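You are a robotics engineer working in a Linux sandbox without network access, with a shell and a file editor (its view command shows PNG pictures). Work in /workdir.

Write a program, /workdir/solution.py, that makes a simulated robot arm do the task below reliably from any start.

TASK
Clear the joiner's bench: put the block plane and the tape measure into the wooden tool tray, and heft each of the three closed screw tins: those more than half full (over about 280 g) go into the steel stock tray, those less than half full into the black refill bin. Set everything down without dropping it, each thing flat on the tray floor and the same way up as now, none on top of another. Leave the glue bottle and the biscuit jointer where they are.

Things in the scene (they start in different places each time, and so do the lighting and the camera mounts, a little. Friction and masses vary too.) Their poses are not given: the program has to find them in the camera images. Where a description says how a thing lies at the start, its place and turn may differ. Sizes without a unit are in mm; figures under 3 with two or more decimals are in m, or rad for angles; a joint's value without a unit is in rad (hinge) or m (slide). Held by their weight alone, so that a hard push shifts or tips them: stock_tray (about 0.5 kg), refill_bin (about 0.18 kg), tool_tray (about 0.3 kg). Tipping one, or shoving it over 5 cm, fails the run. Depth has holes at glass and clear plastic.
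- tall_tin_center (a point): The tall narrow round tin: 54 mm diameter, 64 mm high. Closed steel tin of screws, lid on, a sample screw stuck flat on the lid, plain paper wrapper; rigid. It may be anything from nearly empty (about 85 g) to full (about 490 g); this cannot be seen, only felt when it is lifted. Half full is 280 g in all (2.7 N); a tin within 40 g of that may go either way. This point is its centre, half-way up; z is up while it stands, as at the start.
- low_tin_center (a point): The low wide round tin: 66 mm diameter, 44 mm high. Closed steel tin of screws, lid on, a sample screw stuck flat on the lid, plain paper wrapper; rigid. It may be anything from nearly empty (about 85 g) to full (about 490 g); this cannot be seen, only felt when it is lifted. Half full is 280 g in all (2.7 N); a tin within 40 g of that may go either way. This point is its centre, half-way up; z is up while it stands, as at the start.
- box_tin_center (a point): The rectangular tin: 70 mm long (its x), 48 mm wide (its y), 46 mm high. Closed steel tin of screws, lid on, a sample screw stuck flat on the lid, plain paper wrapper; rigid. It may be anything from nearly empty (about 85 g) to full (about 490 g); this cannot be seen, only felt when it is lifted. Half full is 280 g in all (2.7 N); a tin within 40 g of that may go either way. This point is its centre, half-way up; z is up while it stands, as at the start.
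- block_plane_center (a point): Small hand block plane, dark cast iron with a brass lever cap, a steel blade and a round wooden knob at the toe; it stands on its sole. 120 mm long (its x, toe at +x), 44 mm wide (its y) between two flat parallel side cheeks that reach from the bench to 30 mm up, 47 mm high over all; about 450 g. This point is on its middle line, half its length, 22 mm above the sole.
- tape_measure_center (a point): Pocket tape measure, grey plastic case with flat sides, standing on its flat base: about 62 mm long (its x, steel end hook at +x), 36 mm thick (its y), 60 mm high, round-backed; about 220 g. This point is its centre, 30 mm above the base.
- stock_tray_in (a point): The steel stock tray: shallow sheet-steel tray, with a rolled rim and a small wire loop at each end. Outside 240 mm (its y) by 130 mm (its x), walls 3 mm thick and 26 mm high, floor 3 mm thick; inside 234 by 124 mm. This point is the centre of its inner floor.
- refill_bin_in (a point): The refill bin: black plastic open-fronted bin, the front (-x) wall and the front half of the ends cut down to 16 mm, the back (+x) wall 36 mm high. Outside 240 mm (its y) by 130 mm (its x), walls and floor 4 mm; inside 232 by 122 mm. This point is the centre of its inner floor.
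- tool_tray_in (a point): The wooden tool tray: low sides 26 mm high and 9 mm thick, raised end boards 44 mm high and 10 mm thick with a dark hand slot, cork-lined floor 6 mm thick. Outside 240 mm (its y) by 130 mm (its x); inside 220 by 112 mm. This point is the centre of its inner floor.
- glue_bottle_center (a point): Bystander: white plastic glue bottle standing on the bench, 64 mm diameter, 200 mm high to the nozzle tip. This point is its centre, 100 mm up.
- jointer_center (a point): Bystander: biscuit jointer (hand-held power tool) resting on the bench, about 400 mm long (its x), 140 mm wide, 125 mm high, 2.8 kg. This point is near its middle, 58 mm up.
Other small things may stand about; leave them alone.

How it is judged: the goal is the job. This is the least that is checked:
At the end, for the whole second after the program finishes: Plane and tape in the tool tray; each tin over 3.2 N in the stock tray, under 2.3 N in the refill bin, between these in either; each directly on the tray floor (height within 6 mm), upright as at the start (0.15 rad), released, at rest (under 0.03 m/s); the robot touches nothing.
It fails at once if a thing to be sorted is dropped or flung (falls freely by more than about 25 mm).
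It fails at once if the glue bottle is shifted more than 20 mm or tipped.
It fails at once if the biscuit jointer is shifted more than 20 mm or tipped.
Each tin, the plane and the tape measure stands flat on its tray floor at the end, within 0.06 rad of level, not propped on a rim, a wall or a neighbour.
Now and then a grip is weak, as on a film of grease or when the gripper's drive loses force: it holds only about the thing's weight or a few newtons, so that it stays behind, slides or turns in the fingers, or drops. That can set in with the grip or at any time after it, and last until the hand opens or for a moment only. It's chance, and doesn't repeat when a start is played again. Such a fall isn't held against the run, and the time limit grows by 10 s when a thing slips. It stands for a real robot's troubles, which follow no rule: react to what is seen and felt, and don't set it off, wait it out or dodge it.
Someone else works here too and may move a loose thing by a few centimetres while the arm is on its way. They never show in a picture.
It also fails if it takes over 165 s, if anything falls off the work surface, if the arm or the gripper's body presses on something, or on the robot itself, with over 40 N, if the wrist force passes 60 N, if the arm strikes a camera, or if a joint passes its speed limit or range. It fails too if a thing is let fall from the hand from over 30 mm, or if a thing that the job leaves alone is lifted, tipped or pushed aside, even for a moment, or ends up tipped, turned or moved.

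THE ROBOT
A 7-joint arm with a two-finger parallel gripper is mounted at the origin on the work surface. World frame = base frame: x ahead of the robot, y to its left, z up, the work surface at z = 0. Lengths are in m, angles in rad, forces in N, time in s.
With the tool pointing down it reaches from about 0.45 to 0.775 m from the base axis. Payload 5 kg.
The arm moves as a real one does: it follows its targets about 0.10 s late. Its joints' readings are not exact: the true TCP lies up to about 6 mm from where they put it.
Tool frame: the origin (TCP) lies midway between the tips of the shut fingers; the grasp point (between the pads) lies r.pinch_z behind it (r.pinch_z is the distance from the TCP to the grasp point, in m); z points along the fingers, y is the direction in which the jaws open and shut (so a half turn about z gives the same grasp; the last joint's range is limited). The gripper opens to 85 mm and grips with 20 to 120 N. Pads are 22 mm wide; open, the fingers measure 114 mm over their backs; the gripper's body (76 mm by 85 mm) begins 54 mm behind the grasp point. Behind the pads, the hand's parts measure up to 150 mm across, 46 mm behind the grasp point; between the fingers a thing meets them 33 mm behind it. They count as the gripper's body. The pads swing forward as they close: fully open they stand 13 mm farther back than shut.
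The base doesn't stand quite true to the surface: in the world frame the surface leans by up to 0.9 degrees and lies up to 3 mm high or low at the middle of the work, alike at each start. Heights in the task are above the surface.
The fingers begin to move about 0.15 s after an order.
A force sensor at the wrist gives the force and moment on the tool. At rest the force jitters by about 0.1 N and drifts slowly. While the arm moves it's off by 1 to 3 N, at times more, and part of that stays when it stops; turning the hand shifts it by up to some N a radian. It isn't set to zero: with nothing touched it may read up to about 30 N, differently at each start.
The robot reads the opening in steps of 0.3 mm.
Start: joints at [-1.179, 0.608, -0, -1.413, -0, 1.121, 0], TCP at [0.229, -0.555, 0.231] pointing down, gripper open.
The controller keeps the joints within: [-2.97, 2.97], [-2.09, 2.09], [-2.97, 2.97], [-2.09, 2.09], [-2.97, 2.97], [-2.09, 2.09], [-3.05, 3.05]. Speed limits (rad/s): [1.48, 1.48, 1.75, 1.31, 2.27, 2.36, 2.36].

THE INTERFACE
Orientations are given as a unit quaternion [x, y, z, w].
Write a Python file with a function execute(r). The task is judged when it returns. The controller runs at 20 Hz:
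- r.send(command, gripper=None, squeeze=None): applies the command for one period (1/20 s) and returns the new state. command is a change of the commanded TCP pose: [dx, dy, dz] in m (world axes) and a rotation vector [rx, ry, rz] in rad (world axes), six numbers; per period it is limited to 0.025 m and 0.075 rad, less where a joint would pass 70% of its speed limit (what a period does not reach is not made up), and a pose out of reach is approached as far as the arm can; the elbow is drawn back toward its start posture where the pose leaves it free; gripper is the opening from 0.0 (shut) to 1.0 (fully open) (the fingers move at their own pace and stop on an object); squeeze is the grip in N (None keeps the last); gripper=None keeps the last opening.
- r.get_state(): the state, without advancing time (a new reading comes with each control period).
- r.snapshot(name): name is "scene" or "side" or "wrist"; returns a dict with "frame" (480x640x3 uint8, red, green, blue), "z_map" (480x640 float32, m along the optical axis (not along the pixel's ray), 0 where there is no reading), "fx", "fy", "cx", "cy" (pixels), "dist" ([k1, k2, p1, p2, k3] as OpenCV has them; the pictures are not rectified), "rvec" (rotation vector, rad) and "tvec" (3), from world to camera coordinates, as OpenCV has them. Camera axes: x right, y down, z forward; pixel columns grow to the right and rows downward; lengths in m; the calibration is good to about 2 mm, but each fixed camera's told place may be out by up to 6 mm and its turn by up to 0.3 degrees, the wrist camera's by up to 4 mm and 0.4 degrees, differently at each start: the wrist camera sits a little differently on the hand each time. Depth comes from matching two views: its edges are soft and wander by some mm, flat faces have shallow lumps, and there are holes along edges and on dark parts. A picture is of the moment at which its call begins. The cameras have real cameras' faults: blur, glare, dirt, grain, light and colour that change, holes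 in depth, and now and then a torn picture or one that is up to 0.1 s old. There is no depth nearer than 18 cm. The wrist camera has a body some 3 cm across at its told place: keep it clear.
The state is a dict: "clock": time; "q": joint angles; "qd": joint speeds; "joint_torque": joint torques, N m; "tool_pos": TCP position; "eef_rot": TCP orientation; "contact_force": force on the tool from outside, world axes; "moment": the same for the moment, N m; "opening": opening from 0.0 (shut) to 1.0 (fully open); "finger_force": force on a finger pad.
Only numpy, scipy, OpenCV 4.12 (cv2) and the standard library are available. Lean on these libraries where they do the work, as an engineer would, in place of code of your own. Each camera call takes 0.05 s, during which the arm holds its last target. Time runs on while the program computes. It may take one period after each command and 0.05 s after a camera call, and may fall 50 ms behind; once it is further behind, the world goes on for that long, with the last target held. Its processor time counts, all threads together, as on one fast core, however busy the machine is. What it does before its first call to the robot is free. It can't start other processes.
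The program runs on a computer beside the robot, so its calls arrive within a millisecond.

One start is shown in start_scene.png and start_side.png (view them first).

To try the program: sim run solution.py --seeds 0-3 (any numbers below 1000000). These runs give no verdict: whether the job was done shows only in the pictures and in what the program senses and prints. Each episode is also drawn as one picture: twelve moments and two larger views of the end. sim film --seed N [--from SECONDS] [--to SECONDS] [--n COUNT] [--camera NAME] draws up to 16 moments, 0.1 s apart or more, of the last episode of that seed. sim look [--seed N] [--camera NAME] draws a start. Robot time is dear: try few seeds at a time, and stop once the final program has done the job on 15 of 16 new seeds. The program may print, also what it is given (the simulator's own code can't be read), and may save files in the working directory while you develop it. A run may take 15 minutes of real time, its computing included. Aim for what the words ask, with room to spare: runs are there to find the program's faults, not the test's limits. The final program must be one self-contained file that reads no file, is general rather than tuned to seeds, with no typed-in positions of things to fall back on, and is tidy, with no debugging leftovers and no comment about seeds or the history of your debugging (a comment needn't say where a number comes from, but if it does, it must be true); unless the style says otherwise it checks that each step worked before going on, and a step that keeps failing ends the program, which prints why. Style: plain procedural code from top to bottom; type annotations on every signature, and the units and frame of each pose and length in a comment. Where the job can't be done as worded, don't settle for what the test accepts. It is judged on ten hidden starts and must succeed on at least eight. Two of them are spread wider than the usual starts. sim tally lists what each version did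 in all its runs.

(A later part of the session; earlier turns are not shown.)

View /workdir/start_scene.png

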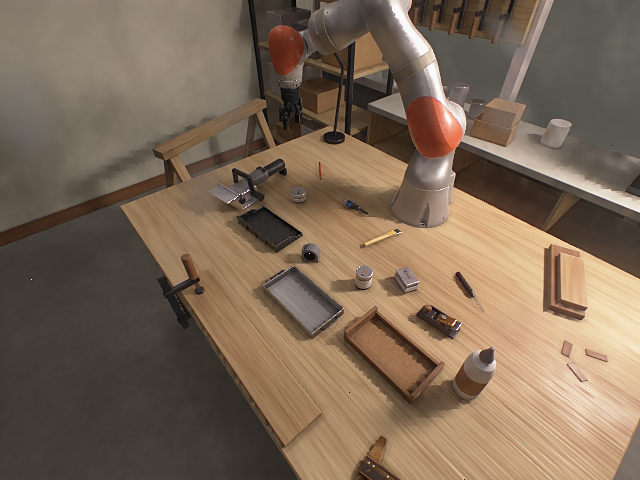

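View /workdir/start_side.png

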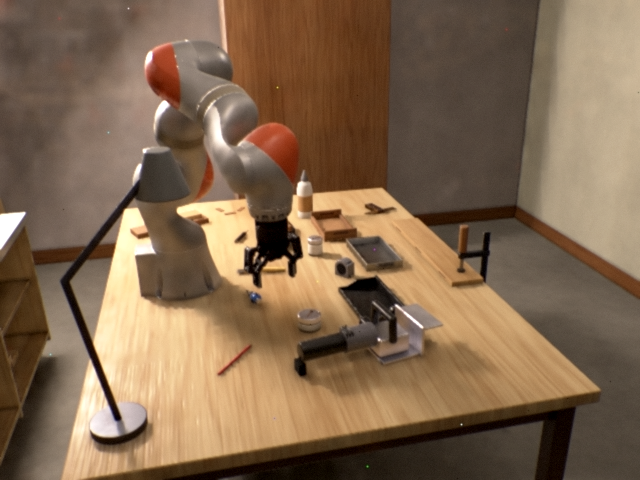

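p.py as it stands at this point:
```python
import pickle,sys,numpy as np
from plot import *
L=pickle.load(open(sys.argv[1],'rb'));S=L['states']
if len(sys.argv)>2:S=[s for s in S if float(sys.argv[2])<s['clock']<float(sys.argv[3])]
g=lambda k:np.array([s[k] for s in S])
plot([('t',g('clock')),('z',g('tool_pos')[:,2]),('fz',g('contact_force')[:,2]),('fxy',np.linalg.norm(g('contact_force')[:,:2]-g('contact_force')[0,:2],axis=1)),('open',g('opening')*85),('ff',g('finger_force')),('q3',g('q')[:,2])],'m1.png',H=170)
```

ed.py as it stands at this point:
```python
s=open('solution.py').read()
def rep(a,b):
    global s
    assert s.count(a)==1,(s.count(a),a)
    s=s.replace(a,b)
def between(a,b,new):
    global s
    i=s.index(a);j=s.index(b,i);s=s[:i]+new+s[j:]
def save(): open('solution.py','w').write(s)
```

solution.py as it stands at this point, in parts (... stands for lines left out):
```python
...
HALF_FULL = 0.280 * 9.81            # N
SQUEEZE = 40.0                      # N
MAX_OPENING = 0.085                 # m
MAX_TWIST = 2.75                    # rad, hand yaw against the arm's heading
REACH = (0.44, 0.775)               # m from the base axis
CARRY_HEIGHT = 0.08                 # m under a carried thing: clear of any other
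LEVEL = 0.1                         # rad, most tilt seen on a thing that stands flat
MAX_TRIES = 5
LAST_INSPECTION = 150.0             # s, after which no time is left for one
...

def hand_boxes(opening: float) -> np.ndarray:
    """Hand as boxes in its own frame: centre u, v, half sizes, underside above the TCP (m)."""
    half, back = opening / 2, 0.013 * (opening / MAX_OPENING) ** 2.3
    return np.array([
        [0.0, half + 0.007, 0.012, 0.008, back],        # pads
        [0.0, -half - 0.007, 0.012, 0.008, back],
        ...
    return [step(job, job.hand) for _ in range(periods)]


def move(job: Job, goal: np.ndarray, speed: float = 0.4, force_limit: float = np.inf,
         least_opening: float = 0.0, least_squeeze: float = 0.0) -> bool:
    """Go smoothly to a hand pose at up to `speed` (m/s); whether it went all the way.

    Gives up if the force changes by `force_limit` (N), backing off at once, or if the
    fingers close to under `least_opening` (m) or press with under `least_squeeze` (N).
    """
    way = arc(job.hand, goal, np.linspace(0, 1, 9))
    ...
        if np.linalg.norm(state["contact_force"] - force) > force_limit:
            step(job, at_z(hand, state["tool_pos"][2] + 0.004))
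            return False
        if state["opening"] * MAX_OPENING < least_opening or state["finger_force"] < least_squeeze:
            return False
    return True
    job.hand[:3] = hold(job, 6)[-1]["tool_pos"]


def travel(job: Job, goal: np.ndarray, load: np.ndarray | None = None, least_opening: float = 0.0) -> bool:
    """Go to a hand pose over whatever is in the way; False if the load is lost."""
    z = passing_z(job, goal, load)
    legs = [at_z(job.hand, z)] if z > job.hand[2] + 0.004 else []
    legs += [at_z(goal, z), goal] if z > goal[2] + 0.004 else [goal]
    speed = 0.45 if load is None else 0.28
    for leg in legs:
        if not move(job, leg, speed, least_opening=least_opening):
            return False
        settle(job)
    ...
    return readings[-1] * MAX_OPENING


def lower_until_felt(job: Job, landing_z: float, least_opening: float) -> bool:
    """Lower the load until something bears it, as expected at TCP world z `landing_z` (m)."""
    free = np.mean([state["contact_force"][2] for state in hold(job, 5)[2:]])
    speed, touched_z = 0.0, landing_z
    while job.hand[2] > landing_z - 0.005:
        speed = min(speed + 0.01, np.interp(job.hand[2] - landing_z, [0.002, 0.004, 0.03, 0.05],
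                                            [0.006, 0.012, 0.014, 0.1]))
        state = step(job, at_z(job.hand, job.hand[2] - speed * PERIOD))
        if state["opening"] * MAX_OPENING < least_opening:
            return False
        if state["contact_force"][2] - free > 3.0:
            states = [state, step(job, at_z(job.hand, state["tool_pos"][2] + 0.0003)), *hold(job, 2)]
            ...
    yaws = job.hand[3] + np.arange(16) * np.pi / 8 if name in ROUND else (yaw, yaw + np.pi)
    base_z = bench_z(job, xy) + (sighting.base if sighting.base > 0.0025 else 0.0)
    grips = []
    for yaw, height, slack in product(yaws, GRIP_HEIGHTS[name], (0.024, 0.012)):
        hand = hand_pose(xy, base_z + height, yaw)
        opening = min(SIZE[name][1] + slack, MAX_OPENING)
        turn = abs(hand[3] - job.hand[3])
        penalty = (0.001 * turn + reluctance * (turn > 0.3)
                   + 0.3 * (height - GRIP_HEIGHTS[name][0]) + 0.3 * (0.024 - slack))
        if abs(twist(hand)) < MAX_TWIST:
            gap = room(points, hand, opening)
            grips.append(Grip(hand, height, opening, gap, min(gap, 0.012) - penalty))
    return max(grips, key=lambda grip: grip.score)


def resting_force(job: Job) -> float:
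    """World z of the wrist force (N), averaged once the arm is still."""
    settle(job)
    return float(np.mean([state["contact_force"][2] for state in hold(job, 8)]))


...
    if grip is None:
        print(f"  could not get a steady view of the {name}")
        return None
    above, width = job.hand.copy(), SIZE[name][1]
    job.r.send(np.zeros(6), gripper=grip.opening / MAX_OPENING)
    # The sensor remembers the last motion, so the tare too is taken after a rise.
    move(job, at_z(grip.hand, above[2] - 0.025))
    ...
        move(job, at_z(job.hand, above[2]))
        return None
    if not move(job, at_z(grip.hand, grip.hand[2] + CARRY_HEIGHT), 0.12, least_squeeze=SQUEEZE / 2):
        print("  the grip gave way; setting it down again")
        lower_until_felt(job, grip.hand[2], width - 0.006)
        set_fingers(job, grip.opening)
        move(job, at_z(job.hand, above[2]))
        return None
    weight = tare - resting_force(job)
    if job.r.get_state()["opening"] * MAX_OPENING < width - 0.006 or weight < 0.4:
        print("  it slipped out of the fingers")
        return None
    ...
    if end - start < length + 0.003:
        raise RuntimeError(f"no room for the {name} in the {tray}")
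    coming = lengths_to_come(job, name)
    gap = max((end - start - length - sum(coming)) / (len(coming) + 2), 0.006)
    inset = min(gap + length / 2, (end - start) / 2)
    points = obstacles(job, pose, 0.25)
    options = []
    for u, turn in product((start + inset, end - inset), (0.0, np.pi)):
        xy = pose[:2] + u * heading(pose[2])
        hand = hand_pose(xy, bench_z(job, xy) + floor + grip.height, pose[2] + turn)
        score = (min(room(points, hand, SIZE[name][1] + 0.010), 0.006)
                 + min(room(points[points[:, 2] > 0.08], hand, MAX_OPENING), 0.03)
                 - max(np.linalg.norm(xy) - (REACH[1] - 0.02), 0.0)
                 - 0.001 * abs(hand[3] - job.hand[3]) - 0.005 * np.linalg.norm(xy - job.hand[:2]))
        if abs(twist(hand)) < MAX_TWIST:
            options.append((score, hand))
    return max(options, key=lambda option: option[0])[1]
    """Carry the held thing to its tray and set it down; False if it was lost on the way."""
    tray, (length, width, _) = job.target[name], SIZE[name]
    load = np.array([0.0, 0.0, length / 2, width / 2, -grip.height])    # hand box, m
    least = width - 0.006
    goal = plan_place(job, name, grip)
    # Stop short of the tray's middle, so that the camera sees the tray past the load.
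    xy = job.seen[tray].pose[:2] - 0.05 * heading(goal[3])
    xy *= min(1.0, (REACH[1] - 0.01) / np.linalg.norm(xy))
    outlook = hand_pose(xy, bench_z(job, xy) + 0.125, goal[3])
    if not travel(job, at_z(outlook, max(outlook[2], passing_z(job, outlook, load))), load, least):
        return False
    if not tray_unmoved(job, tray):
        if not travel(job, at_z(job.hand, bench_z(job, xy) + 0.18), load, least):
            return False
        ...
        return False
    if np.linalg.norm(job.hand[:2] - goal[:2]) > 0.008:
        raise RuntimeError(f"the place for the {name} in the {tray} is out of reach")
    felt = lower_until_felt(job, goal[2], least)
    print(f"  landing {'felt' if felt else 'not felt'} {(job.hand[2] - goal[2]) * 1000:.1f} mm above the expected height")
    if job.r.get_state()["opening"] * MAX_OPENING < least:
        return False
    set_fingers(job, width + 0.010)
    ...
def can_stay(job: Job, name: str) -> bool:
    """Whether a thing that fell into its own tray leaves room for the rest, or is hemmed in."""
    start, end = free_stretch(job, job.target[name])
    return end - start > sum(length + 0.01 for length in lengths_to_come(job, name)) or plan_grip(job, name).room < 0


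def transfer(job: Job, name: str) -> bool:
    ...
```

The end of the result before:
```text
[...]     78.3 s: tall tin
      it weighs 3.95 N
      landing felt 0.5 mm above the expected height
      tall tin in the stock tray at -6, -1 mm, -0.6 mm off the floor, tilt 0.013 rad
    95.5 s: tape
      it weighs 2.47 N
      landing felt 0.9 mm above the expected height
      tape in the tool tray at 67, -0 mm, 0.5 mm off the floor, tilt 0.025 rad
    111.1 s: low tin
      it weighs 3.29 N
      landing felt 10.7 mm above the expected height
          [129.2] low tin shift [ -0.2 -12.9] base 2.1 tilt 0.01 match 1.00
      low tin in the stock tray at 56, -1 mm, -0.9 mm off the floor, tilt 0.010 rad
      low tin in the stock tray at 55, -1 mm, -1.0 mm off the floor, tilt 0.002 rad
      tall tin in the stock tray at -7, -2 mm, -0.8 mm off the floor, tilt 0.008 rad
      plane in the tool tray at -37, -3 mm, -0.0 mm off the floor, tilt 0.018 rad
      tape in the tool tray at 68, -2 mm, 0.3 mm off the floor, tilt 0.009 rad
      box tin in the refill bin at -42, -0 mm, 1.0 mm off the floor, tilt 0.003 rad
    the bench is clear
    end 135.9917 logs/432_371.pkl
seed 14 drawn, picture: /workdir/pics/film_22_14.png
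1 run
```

```bash
cd /workdir; python3 p.py logs/381_152.pkl 34 62; python3 - <<'E'
import pickle,glob,numpy as np
E=[]
for fn in sorted(glob.glob('logs/[0-9]*.pkl')):
    S=pickle.load(open(fn,'rb'))['states'];g=lambda k:np.array([s[k] for s in S])
    p,f,ff,t=g('tool_pos'),g('contact_force')[:,2],g('finger_force'),g('clock')
    v=np.r_[1,np.linalg.norm(np.diff(p,axis=0),axis=1)]
    rest=np.array([v[max(0,i-1):i+2].max()<1.2e-4 for i in range(len(v))])&(p[:,2]>.06)&(ff==0)
    i=np.flatnonzero(rest);segs=[k for k in np.split(i,np.flatnonzero(np.diff(i)>1)+1) if len(k)>=6]
    m=np.array([f[k].mean() for k in segs]);print(fn,(m-np.median(m)).round(2));E+=list(np.diff(m))
print(np.std(E),np.abs(E).max())
E
```

View /workdir/m1.png

```text
logs/313_379.pkl [-0.01  0.05 -0.03  0.   -0.04 -0.03 -0.14  0.17  0.01  0.03  0.    0.
 -0.02]
logs/328_340.pkl [ 0.    0.05 -0.23 -0.08 -0.02 -0.08 -0.04  0.11  0.    0.16 -0.1   0.15
  0.13]
logs/335_389.pkl [ 0.06 -0.05 -0.18 -0.16  0.06  0.11  0.05 -0.06  0.    0.28 -0.09]
logs/338_349.pkl [-0.11  0.03 -0.05  0.08  0.08  0.16  0.1  -0.17 -0.05 -0.03]
logs/379_409.pkl [ 0.04 -0.08 -0.09  0.05 -0.07  0.08  0.    0.1  -0.   -0.02  0.08]
logs/381_152.pkl [ 0.14  0.02 -0.02  0.01 -0.07 -0.01  0.04  0.03  0.16 -0.05 -0.04  0.24
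 -0.08 -0.14  0.06 -0.11]
logs/395_403.pkl [ 0.07  0.23  0.   -0.1  -0.06 -0.08 -0.19  0.06  0.    0.05 -0.   -0.01
  0.  ]
logs/406_338.pkl [ 0.21  0.08  0.05  0.07 -0.04 -0.03 -0.11  0.22  0.   -0.21 -0.21  0.07
  0.22 -0.1  -0.   -0.08]
logs/410_151.pkl [ 0.02  0.14  0.12  0.04 -0.06  0.03  0.   -0.16 -0.06 -0.02 -0.08]
logs/432_371.pkl [ 0.17  0.15  0.03 -0.11  0.1   0.   -0.03  0.05  0.01 -0.07  0.   -0.
 -0.21 -0.23 -0.09]
logs/433_369.pkl [ 0.   -0.    0.09  0.   -0.15 -0.1 ]
logs/462_240.pkl [-0.12  0.07  0.12  0.07  0.2   0.11  0.22  0.   -0.06 -0.04 -0.15 -0.04
 -0.15]
logs/479_345.pkl [ 0.02  0.1   0.17 -0.02  0.13 -0.08 -0.07  0.06 -0.06 -0.08]
logs/484_319.pkl [-0.18 -0.23 -0.27 -0.3  -0.21  0.1   0.07  0.07 -0.02  0.06  0.02  0.02]
0.1320295962424827 0.3693702929821143
```

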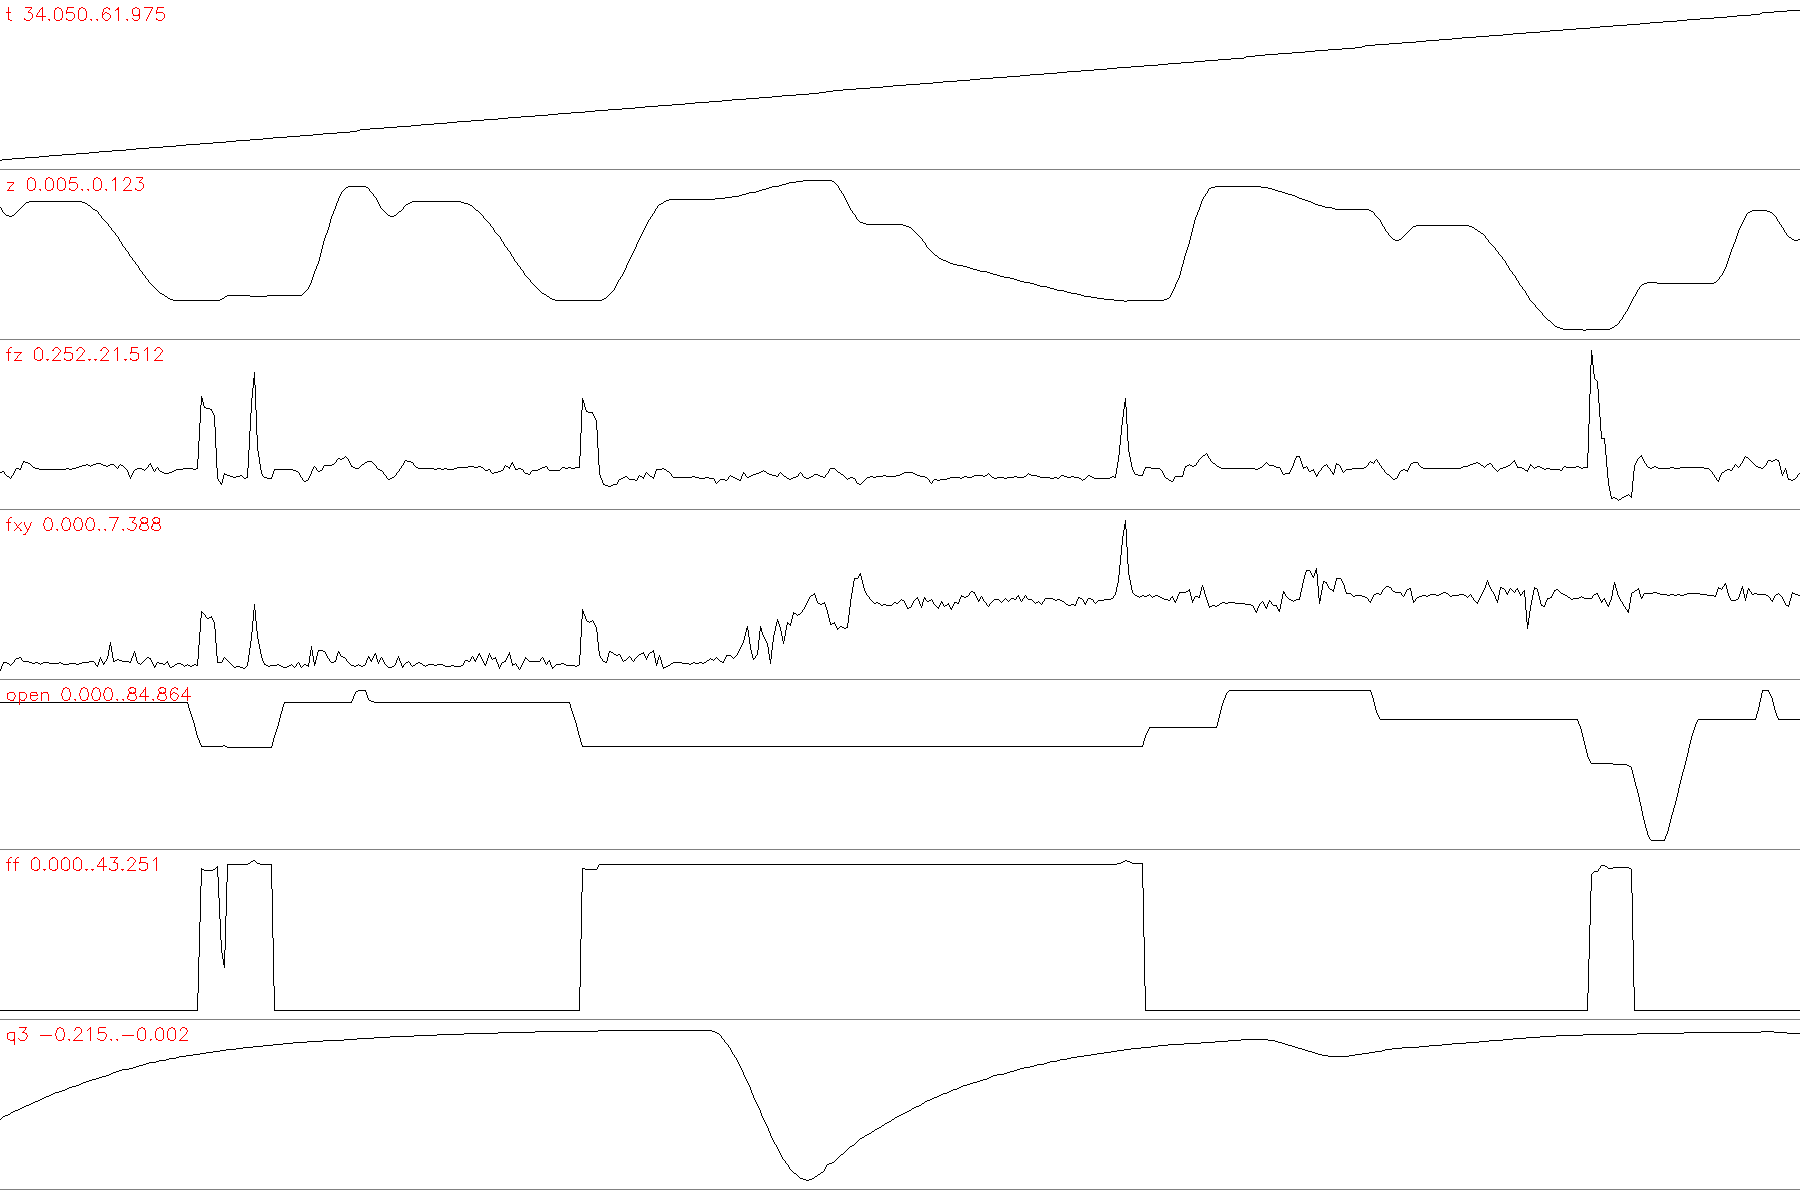

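```bash
cd /workdir; python3 - <<'E'
from ed import *
import ed
rep("LEVEL = 0.1  ","LEVEL = 0.12 ")
rep("MAX_TWIST =","EMPTY = 0.018                       # m, an opening below which the fingers hold nothing\nMAX_TWIST =")
rep('''force_limit: float = np.inf,
         least_opening: float = 0.0, least_squeeze: float = 0.0) -> bool:''','''force_limit: float = np.inf,
         loaded: bool = False, least_squeeze: float = 0.0) -> bool:''')
rep('''backing off at once, or if the
    fingers close to under `least_opening` (m) or press with under `least_squeeze` (N).''','''backing off at once, if a
    `loaded` hand is found empty, or if the fingers press with under `least_squeeze` (N).''')
rep('''if state["opening"] * MAX_OPENING < least_opening or state''','''if (loaded and not holding(job)) or state''')
rep("def move(",'''def holding(job: Job) -> bool:
    """Whether something keeps the closing fingers apart."""
    return job.r.get_state()["opening"] * MAX_OPENING > EMPTY


def move(''')
rep("load: np.ndarray | None = None, least_opening: float = 0.0) -> bool:","load: np.ndarray | None = None) -> bool:")
rep("False if the load is lost.","False if the load (a hand box) is lost.")
rep("least_opening=least_opening","loaded=load is not None")
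rep("landing_z: float, least_opening: float)","landing_z: float)")
rep('''        if state["opening"] * MAX_OPENING < least_opening:
''','''        if not holding(job):
''')
rep("lower_until_felt(job, grip.hand[2], width - 0.006)","lower_until_felt(job, grip.hand[2])")
rep('''if job.r.get_state()["opening"] * MAX_OPENING < width - 0.006 or weight < 0.4:''',"if not holding(job):")
rep("    least = width - 0.006\n","")
ed.s=ed.s.replace(", load, least)",", load)")
rep("goal[2], least)","goal[2])")
rep('''if job.r.get_state()["opening"] * MAX_OPENING < least:''',"if not holding(job):")
rep("float(np.mean([state[\"contact_force\"][2] for state in hold(job, 8)]))","float(np.median([state[\"contact_force\"][2] for state in hold(job, 9)]))")
rep("(N), averaged once the arm is still","(N): the median once the arm is still")
rep('''    print(f"  landing {'felt' if felt else 'not felt'} {(job.hand[2] - goal[2]) * 1000:.1f} mm above the expected height")
''','''    early = job.hand[2] - goal[2]       # m
    print(f"  landing {'felt' if felt else 'not felt'} {early * 1000:.1f} mm above the expected height")
''')
rep('''    return end - start > sum(length + 0.01 for length in lengths_to_come(job, name)) or plan_grip(job, name).room < 0
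''','''    needed = sum(length + 0.01 for length in lengths_to_come(job, name))    # m
    return end - start > needed or plan_grip(job, name).room < 0
''')
rep('''    print("  the grip gave way; setting it down again")''','''    print("  the grip gave way; starting afresh")''')
rep('''    above, width = job.hand.copy(), SIZE[name][1]
''','''    above, width = job.hand.copy(), SIZE[name][1]       # hand pose; m
''')
rep('''    half, back = opening / 2, 0.013 * (opening / MAX_OPENING) ** 2.3
''','''    half = opening / 2
    back = 0.013 * (opening / MAX_OPENING) ** 2.3       # m, by which opening draws the pads up
''')
rep('''    gap = max((end - start - length - sum(coming)) / (len(coming) + 2), 0.006)
    inset = min(gap + length / 2, (end - start) / 2)
''','''    gap = max((end - start - length - sum(coming)) / (len(coming) + 2), 0.006)      # m
    inset = min(gap + length / 2, (end - start) / 2)        # m, from either end of the stretch
''')
rep("        score = (min(room(points, hand, SIZE","        # Room (m) from the walls and from tall things, less overreach, turning and travel.\n        score = (min(room(points, hand, SIZE")
rep('''    for yaw, height, slack in product(yaws, GRIP_HEIGHTS[name], (0.024, 0.012)):
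''','''    for yaw, height, slack in product(yaws, GRIP_HEIGHTS[name], (0.024, 0.012)):    # slack: m of spare opening
''')
rep('''        speed = min(speed + 0.01, np.interp(''','''        # Contact is stiff, so go slowly (m/s) wherever a load that has slid could land.
        speed = min(speed + 0.01, np.interp(''')
rep("if abs(twist(hand)) < MAX_TWIST:\n            gap","if abs(twist(hand)) < MAX_TWIST:\n            gap")
rep("points[:, 2] > 0.08]","points[:, 2] > CARRY_HEIGHT]")
save()
E
awk 'length>115{print FILENAME": "FNR}' solution.py; sed -n '1,/the job.s steps/p' solution.py
```

```bash
cd /workdir; sim run solution.py --seeds 100-103 2>&1 | tee r1.txt
```

```text
"""Clear the joiner's bench: tools into the wooden tray, screw tins sorted by weight.

The wrist camera's depth is turned into height maps, and each thing is found by
fitting a model of its shape. Every thing is seen from close by before it is
gripped, weighed in the hand, lowered until it is felt to land, and seen again.

Conventions: lengths in m, angles in rad, forces in N, times in s.
  hand pose:  [x, y, z, yaw] of the TCP, world frame, tool pointing down; yaw is
              the heading of the tool's x axis (the jaws close across it).
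  thing pose: [x, y, yaw] of a thing's centre, world frame; yaw is the heading
              of its long axis.
  own frame:  u along a thing's long axis (or the tool's x), v across it.
  height:     above the bench top, which leans a little in the world frame.
  height map: heights on a grid over world x (rows) and y (columns), NaN if unseen.
"""
from dataclasses import dataclass, field
from itertools import product
from typing import Any

import cv2
import numpy as np
from scipy import ndimage, optimize
from scipy.spatial.transform import Rotation

PERIOD = 0.05                       # s, one control period
HALF_FULL = 0.280 * 9.81            # N
SQUEEZE = 40.0                      # N
MAX_OPENING = 0.085                 # m
EMPTY = 0.018                       # m, an opening below which the fingers hold nothing
MAX_TWIST = 2.75                    # rad, hand yaw against the arm's heading
REACH = (0.44, 0.775)               # m from the base axis
CARRY_HEIGHT = 0.08                 # m under a carried thing: clear of any other
LEVEL = 0.12                        # rad, most tilt seen on a thing that stands flat
MAX_TRIES = 5
LAST_INSPECTION = 150.0             # s, after which no time is left for one

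CELL = 0.002                        # m, side of a height map cell
MAP_ORIGIN = np.array([0.05, -0.80])  # m, world x and y of the map's corner
MAP_SHAPE = (420, 800)
TALL = 0.1                          # m; only bystanders reach above this
JOINTER_HEIGHT = 0.125              # m
BOTTLE_HEIGHT = 0.2                 # m
GOOD_MATCH = 0.8                    # a fit this good needs no second opinion
WALL_SPREAD = 0.0025                # m, by which depth fattens a wall outward; inward half that

# Outside length, width and height, m.
SIZE = {
    "plane": (0.120, 0.044, 0.047),
    "tape": (0.062, 0.036, 0.060),
    "box tin": (0.070, 0.048, 0.046),
    "low tin": (0.066, 0.066, 0.044),
    "tall tin": (0.054, 0.054, 0.064),
    "tool tray": (0.240, 0.130, 0.044),
    "stock tray": (0.240, 0.130, 0.026),
    "refill bin": (0.240, 0.130, 0.036),
}
# Inside length, inside width and floor thickness, m.
TRAYS = {
    "tool tray": (0.220, 0.112, 0.006),
    "stock tray": (0.234, 0.124, 0.003),
    "refill bin": (0.232, 0.122, 0.004),
}
# TCP above a thing's base when gripping it, m: the usual height, and one for tight spots.
GRIP_HEIGHTS = {
    "plane": (0.005, 0.012),
    "tape": (0.020, 0.032),
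    "box tin": (0.012, 0.024),
    "low tin": (0.007, 0.019),
    "tall tin": (0.026, 0.036),
}
ITEMS = tuple(GRIP_HEIGHTS)
TINS = ("box tin", "low tin", "tall tin")
ROUND = ("low tin", "tall tin")

# The open fingers in the wrist picture when the camera sits as told, pixels: row of
# the tips, column of the left pad's face, and span from there to the right pad's back.
TIP_ROW, TIP_COLUMN, TIP_SPAN = 283.0, 279.3, 184.0
TIP_RANGE = 0.141                   # m, camera to fingertips along the optical axis


@dataclass
class Sighting:
    """A shape model fitted to a height map."""
    pose: np.ndarray                # thing pose
    base: float                     # m, height of its underside
    tilt: float                     # rad from level
    match: float                    # share of the seen cells that agree with the model


@dataclass
class Grip:
    """A way of taking hold of a thing."""
    hand: np.ndarray                # hand pose
    height: float                   # m, TCP above the thing's base
    opening: float                  # m between the pads on the way down
    room: float                     # m between the hand and the nearest other thing
    score: float                    # m, room less penalties


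@dataclass
class Job:
    """The robot and all that is known so far."""
    r: Any
    hand: np.ndarray                # commanded hand pose
    mount_error: np.ndarray         # m, camera frame: seen less true place of a point
    bench: np.ndarray               # bench top, world frame: z = bench @ [x, y, 1], m
    heights: np.ndarray             # height map of everything that is in the way
    seen: dict[str, Sighting] = field(default_factory=dict)
    target: dict[str, str] = field(default_factory=dict)    # thing -> its tray
    done: set[str] = field(default_factory=set)


# ---------------------------------------------------------------- geometry

def to_own(points: np.ndarray, origin: np.ndarray, yaw: float) -> np.ndarray:
    """World xy (m) to uv (m) in the frame at `origin` (world xy, m) turned by `yaw`."""
    c, s = np.cos(yaw), np.sin(yaw)
    return (points[..., :2] - origin[:2]) @ np.array([[c, -s], [s, c]])


def heading(yaw: float) -> np.ndarray:
    """Unit vector in world xy."""
    return np.array([np.cos(yaw), np.sin(yaw)])


def wrap(angle: float) -> float:
    """The same angle within half a turn of zero."""
    return (angle + np.pi) % (2 * np.pi) - np.pi


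def hand_pose(xy: np.ndarray, z: float, yaw: float) -> np.ndarray:
    """Hand pose at world xy and z (m), its yaw unwrapped about the arm's heading."""
    azimuth = np.arctan2(xy[1], xy[0])
    return np.array([xy[0], xy[1], z, azimuth + wrap(yaw - azimuth)])


def twist(hand: np.ndarray) -> float:
    """How far (rad) a hand pose is turned against the arm's heading."""
    return hand[3] - np.arctan2(hand[1], hand[0])


def at_z(hand: np.ndarray, z: float) -> np.ndarray:
    """The same hand pose at another world z (m)."""
    return np.array([hand[0], hand[1], z, hand[3]])


def bench_z(job: Job, xy: np.ndarray) -> float:
    """World z (m) of the bench top at world xy (m)."""
    return float(job.bench @ [xy[0], xy[1], 1.0])


def outline_distance(name: str, uv: np.ndarray) -> np.ndarray:
    """Distance (m) of own-frame points (m) outside a thing's outline, negative inside."""
    length, width, _ = SIZE[name]
    if name in ROUND:
        return np.linalg.norm(uv, axis=-1) - width / 2
    return np.maximum(abs(uv[..., 0]) - length / 2, abs(uv[..., 1]) - width / 2)


def cells_near(xy: np.ndarray, radius: float) -> tuple[tuple[slice, slice], np.ndarray]:
    """The map window within `radius` (m) of world xy (m), and its cells' world xy (m)."""
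    low = np.clip((xy[:2] - radius - MAP_ORIGIN) / CELL, 0, MAP_SHAPE).astype(int)
    high = np.clip((xy[:2] + radius - MAP_ORIGIN) / CELL, 0, MAP_SHAPE).astype(int)
    window = (slice(low[0], high[0]), slice(low[1], high[1]))
    return window, MAP_ORIGIN + (np.moveaxis(np.mgrid[window], 0, -1) + 0.5) * CELL


# ---------------------------------------------------------------- shape models

def shape_height(name: str, uv: np.ndarray) -> np.ndarray:
    """Height (m) of a thing's top at own-frame points (m), as depth shows it."""
    u, v = uv[..., 0], uv[..., 1]
    top = np.full(u.shape, SIZE[name][2])
    if name == "tape":
        top -= 0.015 * (u / 0.031) ** 2
    elif name == "plane":
        top = np.interp(u, [-0.048, -0.042, -0.010, 0.001, 0.006, 0.013, 0.017, 0.038, 0.043],
                        [0.040, 0.046, 0.036, 0.031, 0.018, 0.018, 0.022, 0.022, 0.009])
        cheeks = np.interp(u, [-0.060, -0.050, 0.040, 0.043], [0.010, 0.030, 0.030, 0.009])
        top = np.where(abs(v) > 0.017, cheeks, top)
        top[np.hypot(u - 0.040, v) < 0.012] = 0.043
    elif name in TRAYS:
        length, width, floor = TRAYS[name]
        ends, sides = abs(u) > length / 2 - WALL_SPREAD / 2, abs(v) > width / 2 - WALL_SPREAD / 2
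        if name == "tool tray":
            top[~ends] = 0.026
        elif name == "refill bin":
            top[v > 0] = 0.015
        top[~(ends | sides)] = floor
        return np.where(outline_distance(name, uv) < WALL_SPREAD, top, 0.0)
    return np.where(outline_distance(name, uv) < 0, top, 0.0)


def render_model(name: str) -> np.ndarray:
    """A thing's height (m) and footprint, softened, on a 1 mm own-frame grid 0.3 m square."""
    height = shape_height(name, np.moveaxis(np.mgrid[-150:151, -150:151], 0, -1) * 0.001 + 1e-5)
    return ndimage.gaussian_filter(np.array([height, height > 0], np.float32), (0, 1.7, 1.7))


MODELS = {name: render_model(name) for name in SIZE}


def model_height(name: str, uv: np.ndarray, base: float | np.ndarray) -> np.ndarray:
    """Softened height (m) at own-frame points (m) of a thing whose underside is `base` (m) up."""
    top, cover = (ndimage.map_coordinates(grid, np.moveaxis(uv * 1000 + 150, -1, 0), order=1)
                  for grid in MODELS[name])
    return top if name in TRAYS else top + cover * base


def telling(name: str, uv: np.ndarray) -> np.ndarray:
    """Which own-frame points (m) count in a fit: a thing and its fringe, or a tray's walls."""
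    distance = outline_distance(name, uv)
    return (distance < 0.009) & ((distance > -0.018) | (name not in TRAYS))


# ---------------------------------------------------------------- perception

def find_mount_error(shots: list[dict]) -> np.ndarray:
    """The wrist camera's offset (m, camera frame), from the open fingers' depth shadow."""
    shadow = np.mean([shot["z_map"] == 0 for shot in shots], axis=0) > 0.9
    row = np.mean([260 + np.argmax(shadow[260:, columns].mean(axis=1) > 0.5)
                   for columns in (slice(230, 260), slice(400, 440))])
    lines = shadow[int(row) + 3:int(row) + 6]
    left = np.median(249 + np.argmin(lines[:, 250:], axis=1))
    right = np.median(419 + np.argmin(lines[:, 420:], axis=1))
    shot = shots[0]
    centre, focal = np.array([shot["cx"], shot["cy"]]), np.array([shot["fx"], shot["fy"]])
    told = TIP_RANGE * np.append(([TIP_COLUMN, TIP_ROW] - centre) / focal, 1.0)
    seen = TIP_RANGE * TIP_SPAN / (right - left) * np.append(([left, row] - centre) / focal, 1.0)
    if np.linalg.norm(seen - told) > 0.009:
        print("fingertips not made out; using the told camera pose")
        return np.zeros(3)
    return seen - told


def height_map(job: Job, shot: dict) -> np.ndarray:
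    """Height map from one wrist picture; also refits the bench top to it."""
    rows, columns = np.nonzero(shot["z_map"])
    depth = shot["z_map"][rows, columns]
    camera = np.column_stack([(columns - shot["cx"]) / shot["fx"] * depth,
                              (rows - shot["cy"]) / shot["fy"] * depth, depth])
    points = (camera - job.mount_error - shot["tvec"]) @ Rotation.from_rotvec(shot["rvec"]).as_matrix()
    sample = points[::40]
    for tray in TRAYS.keys() & job.seen.keys():
        pose = job.seen[tray].pose
        sample = sample[outline_distance(tray, to_own(sample, pose, pose[2])) > 0]
    design = np.column_stack([sample[:, :2], np.ones(len(sample))])
    for band in (0.014, 0.007, 0.004, 0.002, 0.002, 0.0015, 0.0015):
        level = abs(design @ job.bench - sample[:, 2]) < band
        if level.sum() > 300:
            job.bench = np.linalg.lstsq(design[level], sample[level, 2], rcond=None)[0]
    height = points[:, 2] - points[:, :2] @ job.bench[:2] - job.bench[2]
    i, j = np.floor((points[:, :2] - MAP_ORIGIN) / CELL).astype(int).T
    keep = (i >= 0) & (i < MAP_SHAPE[0]) & (j >= 0) & (j < MAP_SHAPE[1]) & (height > -0.02)
    top = np.full(MAP_SHAPE[0] * MAP_SHAPE[1], -np.inf)
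    np.maximum.at(top, i[keep] * MAP_SHAPE[1] + j[keep], height[keep])
    return np.where(np.isinf(top), np.nan, top).astype(np.float32).reshape(MAP_SHAPE)


def fuse(job: Job, shots: list[dict]) -> np.ndarray:
    """Median height map of several wrist pictures."""
    stack = np.sort([height_map(job, shot) for shot in shots], axis=0)
    count = np.isfinite(stack).sum(axis=0, keepdims=True)
    return np.take_along_axis(stack, np.concatenate([(count - 1) // 2, count // 2]), 0).mean(axis=0)


def coarse_pose(heights: np.ndarray, name: str, xy: np.ndarray, radius: float,
                yaws: np.ndarray, base: float) -> np.ndarray:
    """Thing pose within `radius` (m) of world xy (m) where the model, raised by `base` (m), fits best."""
    half = int((np.hypot(*SIZE[name][:2]) / 2 + 0.01) / (2 * CELL))
    window, cells = cells_near(xy, radius + 2 * CELL * half)
    valid = np.isfinite(heights[window]).astype(np.float32)
    filled = np.clip(np.nan_to_num(heights[window]), 0.0, 0.09)
    known = cv2.pyrDown(valid)
    level = cv2.pyrDown(filled) / np.maximum(known, 1e-3)
    known = (known > 0.2).astype(np.float32)
    cells = cells[::2, ::2]
    too_far = np.linalg.norm(cells - xy[:2], axis=-1) > radius
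    offsets = np.moveaxis(np.mgrid[-half:half + 1, -half:half + 1], 0, -1) * 2 * CELL
    best_cost, best = np.inf, np.append(xy[:2], yaws[0])
    for yaw in yaws:
        uv = to_own(offsets, np.zeros(2), yaw)
        weight = telling(name, uv).astype(np.float32)
        model = model_height(name, uv, base) * weight
        energy, cross, power = (
            cv2.filter2D(image, -1, kernel, borderType=cv2.BORDER_CONSTANT)
            for image, kernel in ((known, model ** 2), (known * level, model), (known * level ** 2, weight)))
        # Squared misfit where seen; a part that is unseen counts as half missed.
        cost = (power - 2 * cross + energy / 2) / (model ** 2).sum()
        cost[too_far] = np.inf
        index = np.unravel_index(np.argmin(cost), cost.shape)
        if cost[index] < best_cost:
            best_cost, best = cost[index], np.append(cells[index], yaw)
    return best


def refine(heights: np.ndarray, name: str, pose: np.ndarray, base: float) -> Sighting:
    """Robust fit of a thing's model, starting from a thing pose and a base height (m)."""
    window, cells = cells_near(pose, 0.15)
    use = telling(name, to_own(cells, pose, pose[2])) & np.isfinite(heights[window])
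    if use.sum() < 100:
        return Sighting(pose, 0.0, 0.0, 0.0)
    points, measured = cells[use], heights[window][use]

    def residual(p: np.ndarray) -> np.ndarray:
        """Misfit (m) for p = thing pose, base height (m), and slopes along u and v."""
        uv = to_own(points, p, p[2])
        return model_height(name, uv, p[3] + uv @ p[4:]) - measured

    def jacobian(p: np.ndarray) -> np.ndarray:
        """Differences over steps wide enough to bridge the model's grid."""
        return optimize.approx_fprime(p, residual, [3e-4, 3e-4, 5e-3, 3e-4, 5e-3, 5e-3])

    p = np.append(pose, [base, 0.0, 0.0])
    for loss, scale in (("soft_l1", 0.005), ("cauchy", 0.003)):
        p = optimize.least_squares(residual, p, jacobian, loss=loss, f_scale=scale, max_nfev=12,
                                   x_scale=[1, 1, 20, 1, 20, 20], ftol=1e-3).x
    uv = to_own(points, p, p[2])
    distance = outline_distance(name, uv)
    if name in TRAYS:
        body, fringe = abs(distance + 0.001) < 0.002, distance < -0.015
    else:
        body, fringe = distance < -0.003, distance > 0.005
    agree = abs(residual(p)[body]) < 0.006
    clear = measured[fringe] < p[3] + 0.6 * SIZE[name][2]
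    enough = 200 if name in TRAYS else 0.35 * SIZE[name][0] * SIZE[name][1] / CELL ** 2     # cells
    match = agree.sum() / max(body.sum(), enough) * clear.sum() / max(fringe.sum(), 1)
    return Sighting(p[:3], p[3], float(np.arctan(np.hypot(p[4], p[5]))), float(match))


def locate(heights: np.ndarray, name: str, xy: np.ndarray, radius: float,
           yaw: float | None = None) -> Sighting:
    """Best fit of a thing within `radius` (m) of world xy (m), near `yaw` if given."""
    if name in ROUND:
        yaws = np.zeros(1)
    elif yaw is not None:
        yaws = yaw + np.radians(np.arange(-25, 26, 5))
    else:
        span = 360 if name in ("plane", "refill bin") else 180
        yaws = np.radians(np.arange(0, span, 6 if name in TRAYS else 12))
    fits = []
    for base in (0.0,) if name in TRAYS else (0.0, 0.013, 0.026):    # m: flat, or fallen onto a rim
        fits.append(refine(heights, name, coarse_pose(heights, name, xy, radius, yaws, base), base))
        if credible(name, fits[-1]) and fits[-1].match > GOOD_MATCH:
            break
    return max(fits, key=lambda fit: (credible(name, fit), fit.match))


def credible(name: str, sighting: Sighting) -> bool:
    """Whether a fit is good enough to be the thing."""
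    if name in TRAYS:
        return sighting.match > 0.4
    return sighting.match > 0.6 and -0.006 < sighting.base < 0.04 and sighting.tilt < 0.6


def snap(job: Job) -> dict:
    """Wrist picture whose depth is the median of three, which outvotes a torn or stale one."""
    shots = [job.r.snapshot("wrist") for _ in range(3)]
    return {**shots[-1], "z_map": np.sort([shot["z_map"] for shot in shots], axis=0)[1]}


def without_smear(shot: dict) -> dict:
    """A picture without the false depths that trail from an edge to what lies behind it."""
    depth, block = shot["z_map"], np.ones((3, 3), np.uint8)
    spread = cv2.dilate(depth, block) - cv2.erode(np.where(depth > 0, depth, np.inf), block)
    return {**shot, "z_map": np.where(spread < 0.007, depth, 0.0)}


def look(job: Job) -> np.ndarray:
    """Height map taken with an empty hand; what lies under the camera enters the job's map."""
    shot = snap(job)
    window, _ = cells_near(job.hand[:2] + 0.05 * heading(job.hand[3]), 0.15)
    old, new = job.heights[window], height_map(job, without_smear(shot))[window]
    # Tall things are partly too near to show, so they keep their surveyed height.
    job.heights[window] = np.where(np.isnan(new) | (new > TALL) | (old > TALL), old, new)
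    return height_map(job, shot)


def erase(heights: np.ndarray, name: str, pose: np.ndarray) -> None:
    """Mark a thing's place (thing pose) as unseen in a height map."""
    window, cells = cells_near(pose, 0.09)
    heights[window][outline_distance(name, to_own(cells, pose, pose[2])) < 0.005] = np.nan


def best_fit(job: Job, view: np.ndarray, name: str, radius: float) -> Sighting:
    """Fit a thing within `radius` (m) of where it was last known, disregarding the others."""
    view, pose = view.copy(), job.seen[name].pose
    for other in ITEMS:
        if other != name:
            erase(view, other, job.seen[other].pose)
    sighting = refine(view, name, pose, job.seen[name].base)
    if sighting.match > GOOD_MATCH and np.linalg.norm(sighting.pose[:2] - pose[:2]) < 0.005:
        return sighting
    moved = locate(view, name, pose, radius, pose[2] if name in TRAYS else None)
    return moved if moved.match > sighting.match + 0.03 or not credible(name, sighting) else sighting


def find_again(job: Job, view: np.ndarray, name: str, radius: float) -> bool:
    """Note a thing's new pose if it shows within `radius` (m) of the old; whether it does."""
    sighting = best_fit(job, view, name, radius)
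    if credible(name, sighting):
        job.seen[name] = sighting
    return credible(name, sighting)


# ---------------------------------------------------------------- room for the hand

def obstacles(job: Job, xy: np.ndarray, radius: float, without: str | None = None) -> np.ndarray:
    """World xyz (m) of what stands within `radius` (m) of world xy (m), but for one thing."""
    window, cells = cells_near(xy, radius)
    height = cv2.medianBlur(np.nan_to_num(job.heights[window]), 3)[::2, ::2]
    points, height = cells[::2, ::2][height > 0.008], height[height > 0.008]
    points = np.column_stack([points, height + points @ job.bench[:2] + job.bench[2]])
    if without is None:
        return points
    pose = job.seen[without].pose
    return points[outline_distance(without, to_own(points, pose, pose[2])) > 0.008]


def hand_boxes(opening: float) -> np.ndarray:
    """Hand as boxes in its own frame: centre u, v, half sizes, underside above the TCP (m)."""
    half = opening / 2
    back = 0.013 * (opening / MAX_OPENING) ** 2.3       # m, by which opening draws the pads up
    return np.array([
        [0.0, half + 0.007, 0.012, 0.008, back],        # pads
        [0.0, -half - 0.007, 0.012, 0.008, back],
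        [0.0, 0.0, 0.018, half + 0.024, back + 0.033],  # finger links
        [0.0, 0.0, 0.020, 0.075, 0.060],                # knuckles
        [0.0, 0.0, 0.040, 0.045, 0.070],                # body
        [0.065, 0.015, 0.030, 0.030, 0.120],            # camera
        [0.0, 0.0, 0.055, 0.055, 0.135],                # flange
        [0.0, 0.0, 0.085, 0.085, 0.195],                # wrist
    ])


def box_gaps(points: np.ndarray, hand: np.ndarray, boxes: np.ndarray) -> np.ndarray:
    """Level distance (m) from each world point (m) to each box of a hand at a hand pose."""
    uv = to_own(points, hand, hand[3])
    return np.maximum(abs(uv[:, :1] - boxes[:, 0]) - boxes[:, 2], abs(uv[:, 1:] - boxes[:, 1]) - boxes[:, 3])


def room(points: np.ndarray, hand: np.ndarray, opening: float) -> float:
    """Least distance (m) from world points (m) to the hand coming down to a hand pose."""
    boxes = hand_boxes(opening)
    gaps = np.maximum(box_gaps(points, hand, boxes), hand[2] + boxes[:, 4] - points[:, 2:])
    return float(gaps.min(initial=0.1))


def arc(start: np.ndarray, goal: np.ndarray, shares: np.ndarray) -> np.ndarray:
    """Hand poses at given shares of the way from start to goal, swinging round the base."""
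    a, b = (np.array([np.hypot(*p[:2]), np.arctan2(p[1], p[0]), p[2], p[3]]) for p in (start, goal))
    radius, azimuth, z, yaw = (a + np.outer(shares, b - a)).T
    return np.column_stack([radius * np.cos(azimuth), radius * np.sin(azimuth), z, yaw])


def passing_z(job: Job, goal: np.ndarray, load: np.ndarray | None) -> float:
    """World z (m) at which the TCP can swing to a hand pose; `load` is one more hand box."""
    boxes = hand_boxes(MAX_OPENING) if load is None else np.vstack([hand_boxes(MAX_OPENING), load])
    span = np.linalg.norm(goal[:2] - job.hand[:2])
    points = obstacles(job, (goal[:2] + job.hand[:2]) / 2, span / 2 + 0.2)
    needed = points[:, 2:] - boxes[:, 4] + 0.03
    steps = 2 + int(span / 0.025 + abs(goal[3] - job.hand[3]) / 0.3)
    return max(needed[box_gaps(points, hand, boxes) < 0.02].max(initial=0.0)
               for hand in arc(job.hand, goal, np.linspace(0.0, 1.0, steps)))


# ---------------------------------------------------------------- motion

def orientation(yaw: float) -> Rotation:
    """Tool pointing down with its x axis at `yaw`, world frame."""
    return Rotation.from_euler("xz", [np.pi, yaw])


def step(job: Job, hand: np.ndarray) -> dict:
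    """Command a hand pose for one period."""
    change = hand - job.hand
    job.hand = hand.copy()
    return job.r.send([*change[:3], 0.0, 0.0, change[3]])


def hold(job: Job, periods: int) -> list[dict]:
    """Stand still; the states meanwhile."""
    return [step(job, job.hand) for _ in range(periods)]


def holding(job: Job) -> bool:
    """Whether something keeps the closing fingers apart."""
    return job.r.get_state()["opening"] * MAX_OPENING > EMPTY


def move(job: Job, goal: np.ndarray, speed: float = 0.4, force_limit: float = np.inf,
         loaded: bool = False, least_squeeze: float = 0.0) -> bool:
    """Go smoothly to a hand pose at up to `speed` (m/s); whether it went all the way.

    Gives up if the force changes by `force_limit` (N), backing off at once, if a
    `loaded` hand is found empty, or if the fingers press with under `least_squeeze` (N).
    """
    way = arc(job.hand, goal, np.linspace(0, 1, 9))
    length = np.linalg.norm(np.diff(way[:, :3], axis=0), axis=1).sum()
    stretch = abs(np.linalg.norm(goal[:2]) - np.linalg.norm(job.hand[:2]))
    turn = max(abs(goal[3] - job.hand[3]), abs(twist(goal) - twist(job.hand)))
    # Slow enough for the hand's speed and acceleration, the elbow, and the last joint.
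    duration = max(1.5 * length / speed, np.sqrt(length / 0.2), 7.5 * stretch, 1.1 * turn)
    time = np.linspace(0.0, 1.0, int(duration / PERIOD) + 2)[1:]
    force = job.r.get_state()["contact_force"]
    for hand in arc(job.hand, goal, time * time * (3 - 2 * time)):
        state = step(job, hand)
        if np.linalg.norm(state["contact_force"] - force) > force_limit:
            step(job, at_z(hand, state["tool_pos"][2] + 0.004))
            return False
        if (loaded and not holding(job)) or state["finger_force"] < least_squeeze:
            return False
    return True


def settle(job: Job) -> None:
    """Come to rest and make up what the controller left out, as far as the arm reaches."""
    for _ in range(3):
        for _ in range(10):
            before, state = hold(job, 2)
            if (np.linalg.norm(state["tool_pos"] - before["tool_pos"]) < 0.0001
                    and abs(state["eef_rot"] @ before["eef_rot"]) > np.cos(0.0005)):
                break
        shift = job.hand[:3] - state["tool_pos"]
        turn = (orientation(job.hand[3]) * Rotation.from_quat(state["eef_rot"]).inv()).as_rotvec()
        if np.linalg.norm(shift) < 0.0015 and np.linalg.norm(turn) < 0.01:
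            return
        periods = 2 + int(max(np.linalg.norm(shift) / 0.004, np.linalg.norm(turn) / 0.02))
        for _ in range(periods):
            job.r.send(np.append(shift, turn) / periods)
    job.hand[:3] = hold(job, 6)[-1]["tool_pos"]


def travel(job: Job, goal: np.ndarray, load: np.ndarray | None = None) -> bool:
    """Go to a hand pose over whatever is in the way; False if the load (a hand box) is lost."""
    z = passing_z(job, goal, load)
    legs = [at_z(job.hand, z)] if z > job.hand[2] + 0.004 else []
    legs += [at_z(goal, z), goal] if z > goal[2] + 0.004 else [goal]
    speed = 0.45 if load is None else 0.28
    for leg in legs:
        if not move(job, leg, speed, loaded=load is not None):
            return False
        settle(job)
    return True


def set_fingers(job: Job, opening: float) -> float:
    """Order an opening (m) and wait for the fingers to stop; the opening reached (m)."""
    readings = [job.r.send(np.zeros(6), gripper=opening / MAX_OPENING, squeeze=SQUEEZE)["opening"]]
    while len(readings) < 7 or (np.ptp(readings[-4:]) > 0.005 and len(readings) < 50):
        readings.append(hold(job, 1)[0]["opening"])
    return readings[-1] * MAX_OPENING


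def lower_until_felt(job: Job, landing_z: float) -> bool:
    """Lower the load until something bears it, as expected at TCP world z `landing_z` (m)."""
    free = np.mean([state["contact_force"][2] for state in hold(job, 5)[2:]])
    speed, touched_z = 0.0, landing_z
    while job.hand[2] > landing_z - 0.005:
        # Contact is stiff, so go slowly (m/s) wherever a load that has slid could land.
        speed = min(speed + 0.01, np.interp(job.hand[2] - landing_z, [0.002, 0.004, 0.03, 0.05],
                                            [0.006, 0.012, 0.014, 0.1]))
        state = step(job, at_z(job.hand, job.hand[2] - speed * PERIOD))
        if not holding(job):
            return False
        if state["contact_force"][2] - free > 3.0:
            states = [state, step(job, at_z(job.hand, state["tool_pos"][2] + 0.0003)), *hold(job, 2)]
            if max(state["contact_force"][2] for state in states) - free > 6.0:
                # A touch well above the expected height counts only when it repeats.
                if job.hand[2] < landing_z + 0.008 or abs(job.hand[2] - touched_z) < 0.002:
                    return True
                touched_z = job.hand[2]
            speed = 0.0
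    return False


# ---------------------------------------------------------------- the job's steps
```

```text
seed 100: ran (100.45 s, 2.75 s of it while the program computed)
  peaks (forces smoothed over 0.04 s; joint_speed as a share of its limit): {'wrist_N': 18.25, 'joint_speed': 0.6}
  printed:
    11.3 s: low tin
      it weighs 1.30 N
      landing felt 1.3 mm above the expected height
      low tin in the refill bin at 74, -1 mm, -0.8 mm off the floor, tilt 0.003 rad
    26.5 s: plane
      it weighs 4.46 N
      landing felt 1.0 mm above the expected height
      plane in the tool tray at -37, -1 mm, 0.2 mm off the floor, tilt 0.014 rad
    43.6 s: tall tin
      it weighs 2.42 N
      landing felt 0.7 mm above the expected height
      tall tin in the refill bin at -77, -1 mm, -0.6 mm off the floor, tilt 0.015 rad
    59.9 s: box tin
      it weighs 4.60 N
      landing felt 0.8 mm above the expected height
      box tin in the stock tray at 0, -2 mm, 1.1 mm off the floor, tilt 0.007 rad
    76.3 s: tape
      it weighs 2.33 N
      landing felt 0.8 mm above the expected height
      tape in the tool tray at 68, -1 mm, 0.3 mm off the floor, tilt 0.021 rad
      plane in the tool tray at -39, -1 mm, 0.1 mm off the floor, tilt 0.016 rad
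      tape in the tool tray at 65, -2 mm, 0.4 mm off the floor, tilt 0.010 rad
      box tin in the stock tray at 0, -3 mm, 1.0 mm off the floor, tilt 0.004 rad
      low tin in the refill bin at 74, -1 mm, -0.8 mm off the floor, tilt 0.002 rad
      tall tin in the refill bin at -76, 0 mm, -0.7 mm off the floor, tilt 0.010 rad
    the bench is clear
seed 101: ran (103.04 s, 3.69 s of it while the program computed)
  peaks (forces smoothed over 0.04 s; joint_speed as a share of its limit): {'wrist_N': 16.79, 'joint_speed': 0.63}
  printed:
    12.2 s: tall tin
      it weighs 1.94 N
      landing felt 0.7 mm above the expected height
      tall tin in the refill bin at -78, -2 mm, -0.8 mm off the floor, tilt 0.006 rad
    30.3 s: plane
      it weighs 3.92 N
      landing felt 0.7 mm above the expected height
      plane in the tool tray at -36, -2 mm, 0.3 mm off the floor, tilt 0.015 rad
    47.6 s: box tin
      it weighs 1.22 N
      landing felt 0.8 mm above the expected height
      box tin in the refill bin at -5, -0 mm, 1.0 mm off the floor, tilt 0.003 rad
    64.3 s: low tin
      it weighs 1.11 N
      landing felt 1.3 mm above the expected height
      low tin in the refill bin at 74, -2 mm, -1.0 mm off the floor, tilt 0.005 rad
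    81.4 s: tape
      it weighs 2.14 N
      landing felt 1.0 mm above the expected height
      tape in the tool tray at 67, -0 mm, 0.3 mm off the floor, tilt 0.011 rad
      plane in the tool tray at -35, -0 mm, 0.1 mm off the floor, tilt 0.026 rad
      tape in the tool tray at 68, 1 mm, 0.1 mm off the floor, tilt 0.025 rad
      box tin in the refill bin at -6, -1 mm, 0.9 mm off the floor, tilt 0.007 rad
      low tin in the refill bin at 74, -2 mm, -1.0 mm off the floor, tilt 0.003 rad
      tall tin in the refill bin at -79, -3 mm, -0.7 mm off the floor, tilt 0.005 rad
    the bench is clear
seed 102: ran (127.16 s, 2.71 s of it while the program computed)
  peaks (forces smoothed over 0.04 s; joint_speed as a share of its limit): {'wrist_N': 18.13, 'joint_speed': 0.55}; upsets: ['tall_tin was moved 26 mm at 11.9 s']
  printed:
    11.2 s: tall tin
      the grip gave way; starting afresh
    20.0 s: tall tin
      it weighs 1.59 N
      landing felt 0.9 mm above the expected height
      tall tin in the refill bin at -77, -2 mm, -0.8 mm off the floor, tilt 0.013 rad
    34.0 s: low tin
      it weighs 1.76 N
      landing not felt -5.1 mm above the expected height
      low tin in the refill bin at -7, -1 mm, -1.0 mm off the floor, tilt 0.004 rad
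    71.8 s: box tin
      it weighs 2.36 N
      landing felt 1.2 mm above the expected height
      box tin in the refill bin at 73, -1 mm, 0.9 mm off the floor, tilt 0.007 rad
    88.9 s: plane
      it weighs 4.47 N
      landing felt 0.7 mm above the expected height
      plane in the tool tray at -37, -2 mm, 0.2 mm off the floor, tilt 0.011 rad
    105.3 s: tape
      it weighs 2.58 N
      landing felt 0.8 mm above the expected height
      tape in the tool tray at 66, 1 mm, 0.2 mm off the floor, tilt 0.012 rad
      plane in the tool tray at -37, -2 mm, 0.0 mm off the floor, tilt 0.013 rad
      tape in the tool tray at 67, -2 mm, 0.2 mm off the floor, tilt 0.006 rad
      box tin in the refill bin at 74, 1 mm, 1.0 mm off the floor, tilt 0.004 rad
      low tin in the refill bin at -6, -1 mm, -1.1 mm off the floor, tilt 0.009 rad
      tall tin in the refill bin at -76, 0 mm, -0.9 mm off the floor, tilt 0.009 rad
    the bench is clear
seed 103: ran (126.53 s, 3.68 s of it while the program computed)
  peaks (forces smoothed over 0.04 s; joint_speed as a share of its limit): {'wrist_N': 33.74, 'joint_speed': 0.55}; upsets: ['tall_tin was moved 18 mm at 59.3 s']
  printed:
    12.2 s: plane
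      the grip gave way; starting afresh
    20.4 s: plane
      the grip gave way; starting afresh
    36.9 s: plane
      it weighs 5.03 N
      landing felt 0.6 mm above the expected height
      plane in the tool tray at -37, -1 mm, 0.3 mm off the floor, tilt 0.013 rad
    51.3 s: box tin
      it weighs 4.64 N
      landing felt 1.1 mm above the expected height
      box tin in the stock tray at -71, -1 mm, 1.1 mm off the floor, tilt 0.002 rad
    66.8 s: low tin
      it weighs 1.19 N
      landing felt 0.9 mm above the expected height
      low tin in the refill bin at -45, -2 mm, -0.8 mm off the floor, tilt 0.003 rad
    83.2 s: tall tin
      it weighs 1.22 N
      landing felt 1.2 mm above the expected height
      tall tin in the refill bin at 53, -2 mm, -0.6 mm off the floor, tilt 0.005 rad
    100.6 s: tape
      it weighs 2.28 N
      landing felt 0.8 mm above the expected height
      tape in the tool tray at 65, 1 mm, 0.3 mm off the floor, tilt 0.039 rad
      plane in the tool tray at -37, -1 mm, 0.1 mm off the floor, tilt 0.006 rad
      tape in the tool tray at 65, -3 mm, 0.1 mm off the floor, tilt 0.064 rad
      low tin in the refill bin at -45, -1 mm, -0.9 mm off the floor, tilt 0.003 rad
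      tall tin in the refill bin at 54, -0 mm, -0.7 mm off the floor, tilt 0.013 rad
      box tin in the stock tray at -72, 1 mm, 1.0 mm off the floor, tilt 0.015 rad
    the bench is clear
seed 100 drawn, picture: /workdir/pics/film_26_100.png
seed 101 drawn, picture: /workdir/pics/film_26_101.png
seed 102 drawn, picture: /workdir/pics/film_26_102.png
seed 103 drawn, picture: /workdir/pics/film_26_103.png
4 run
```

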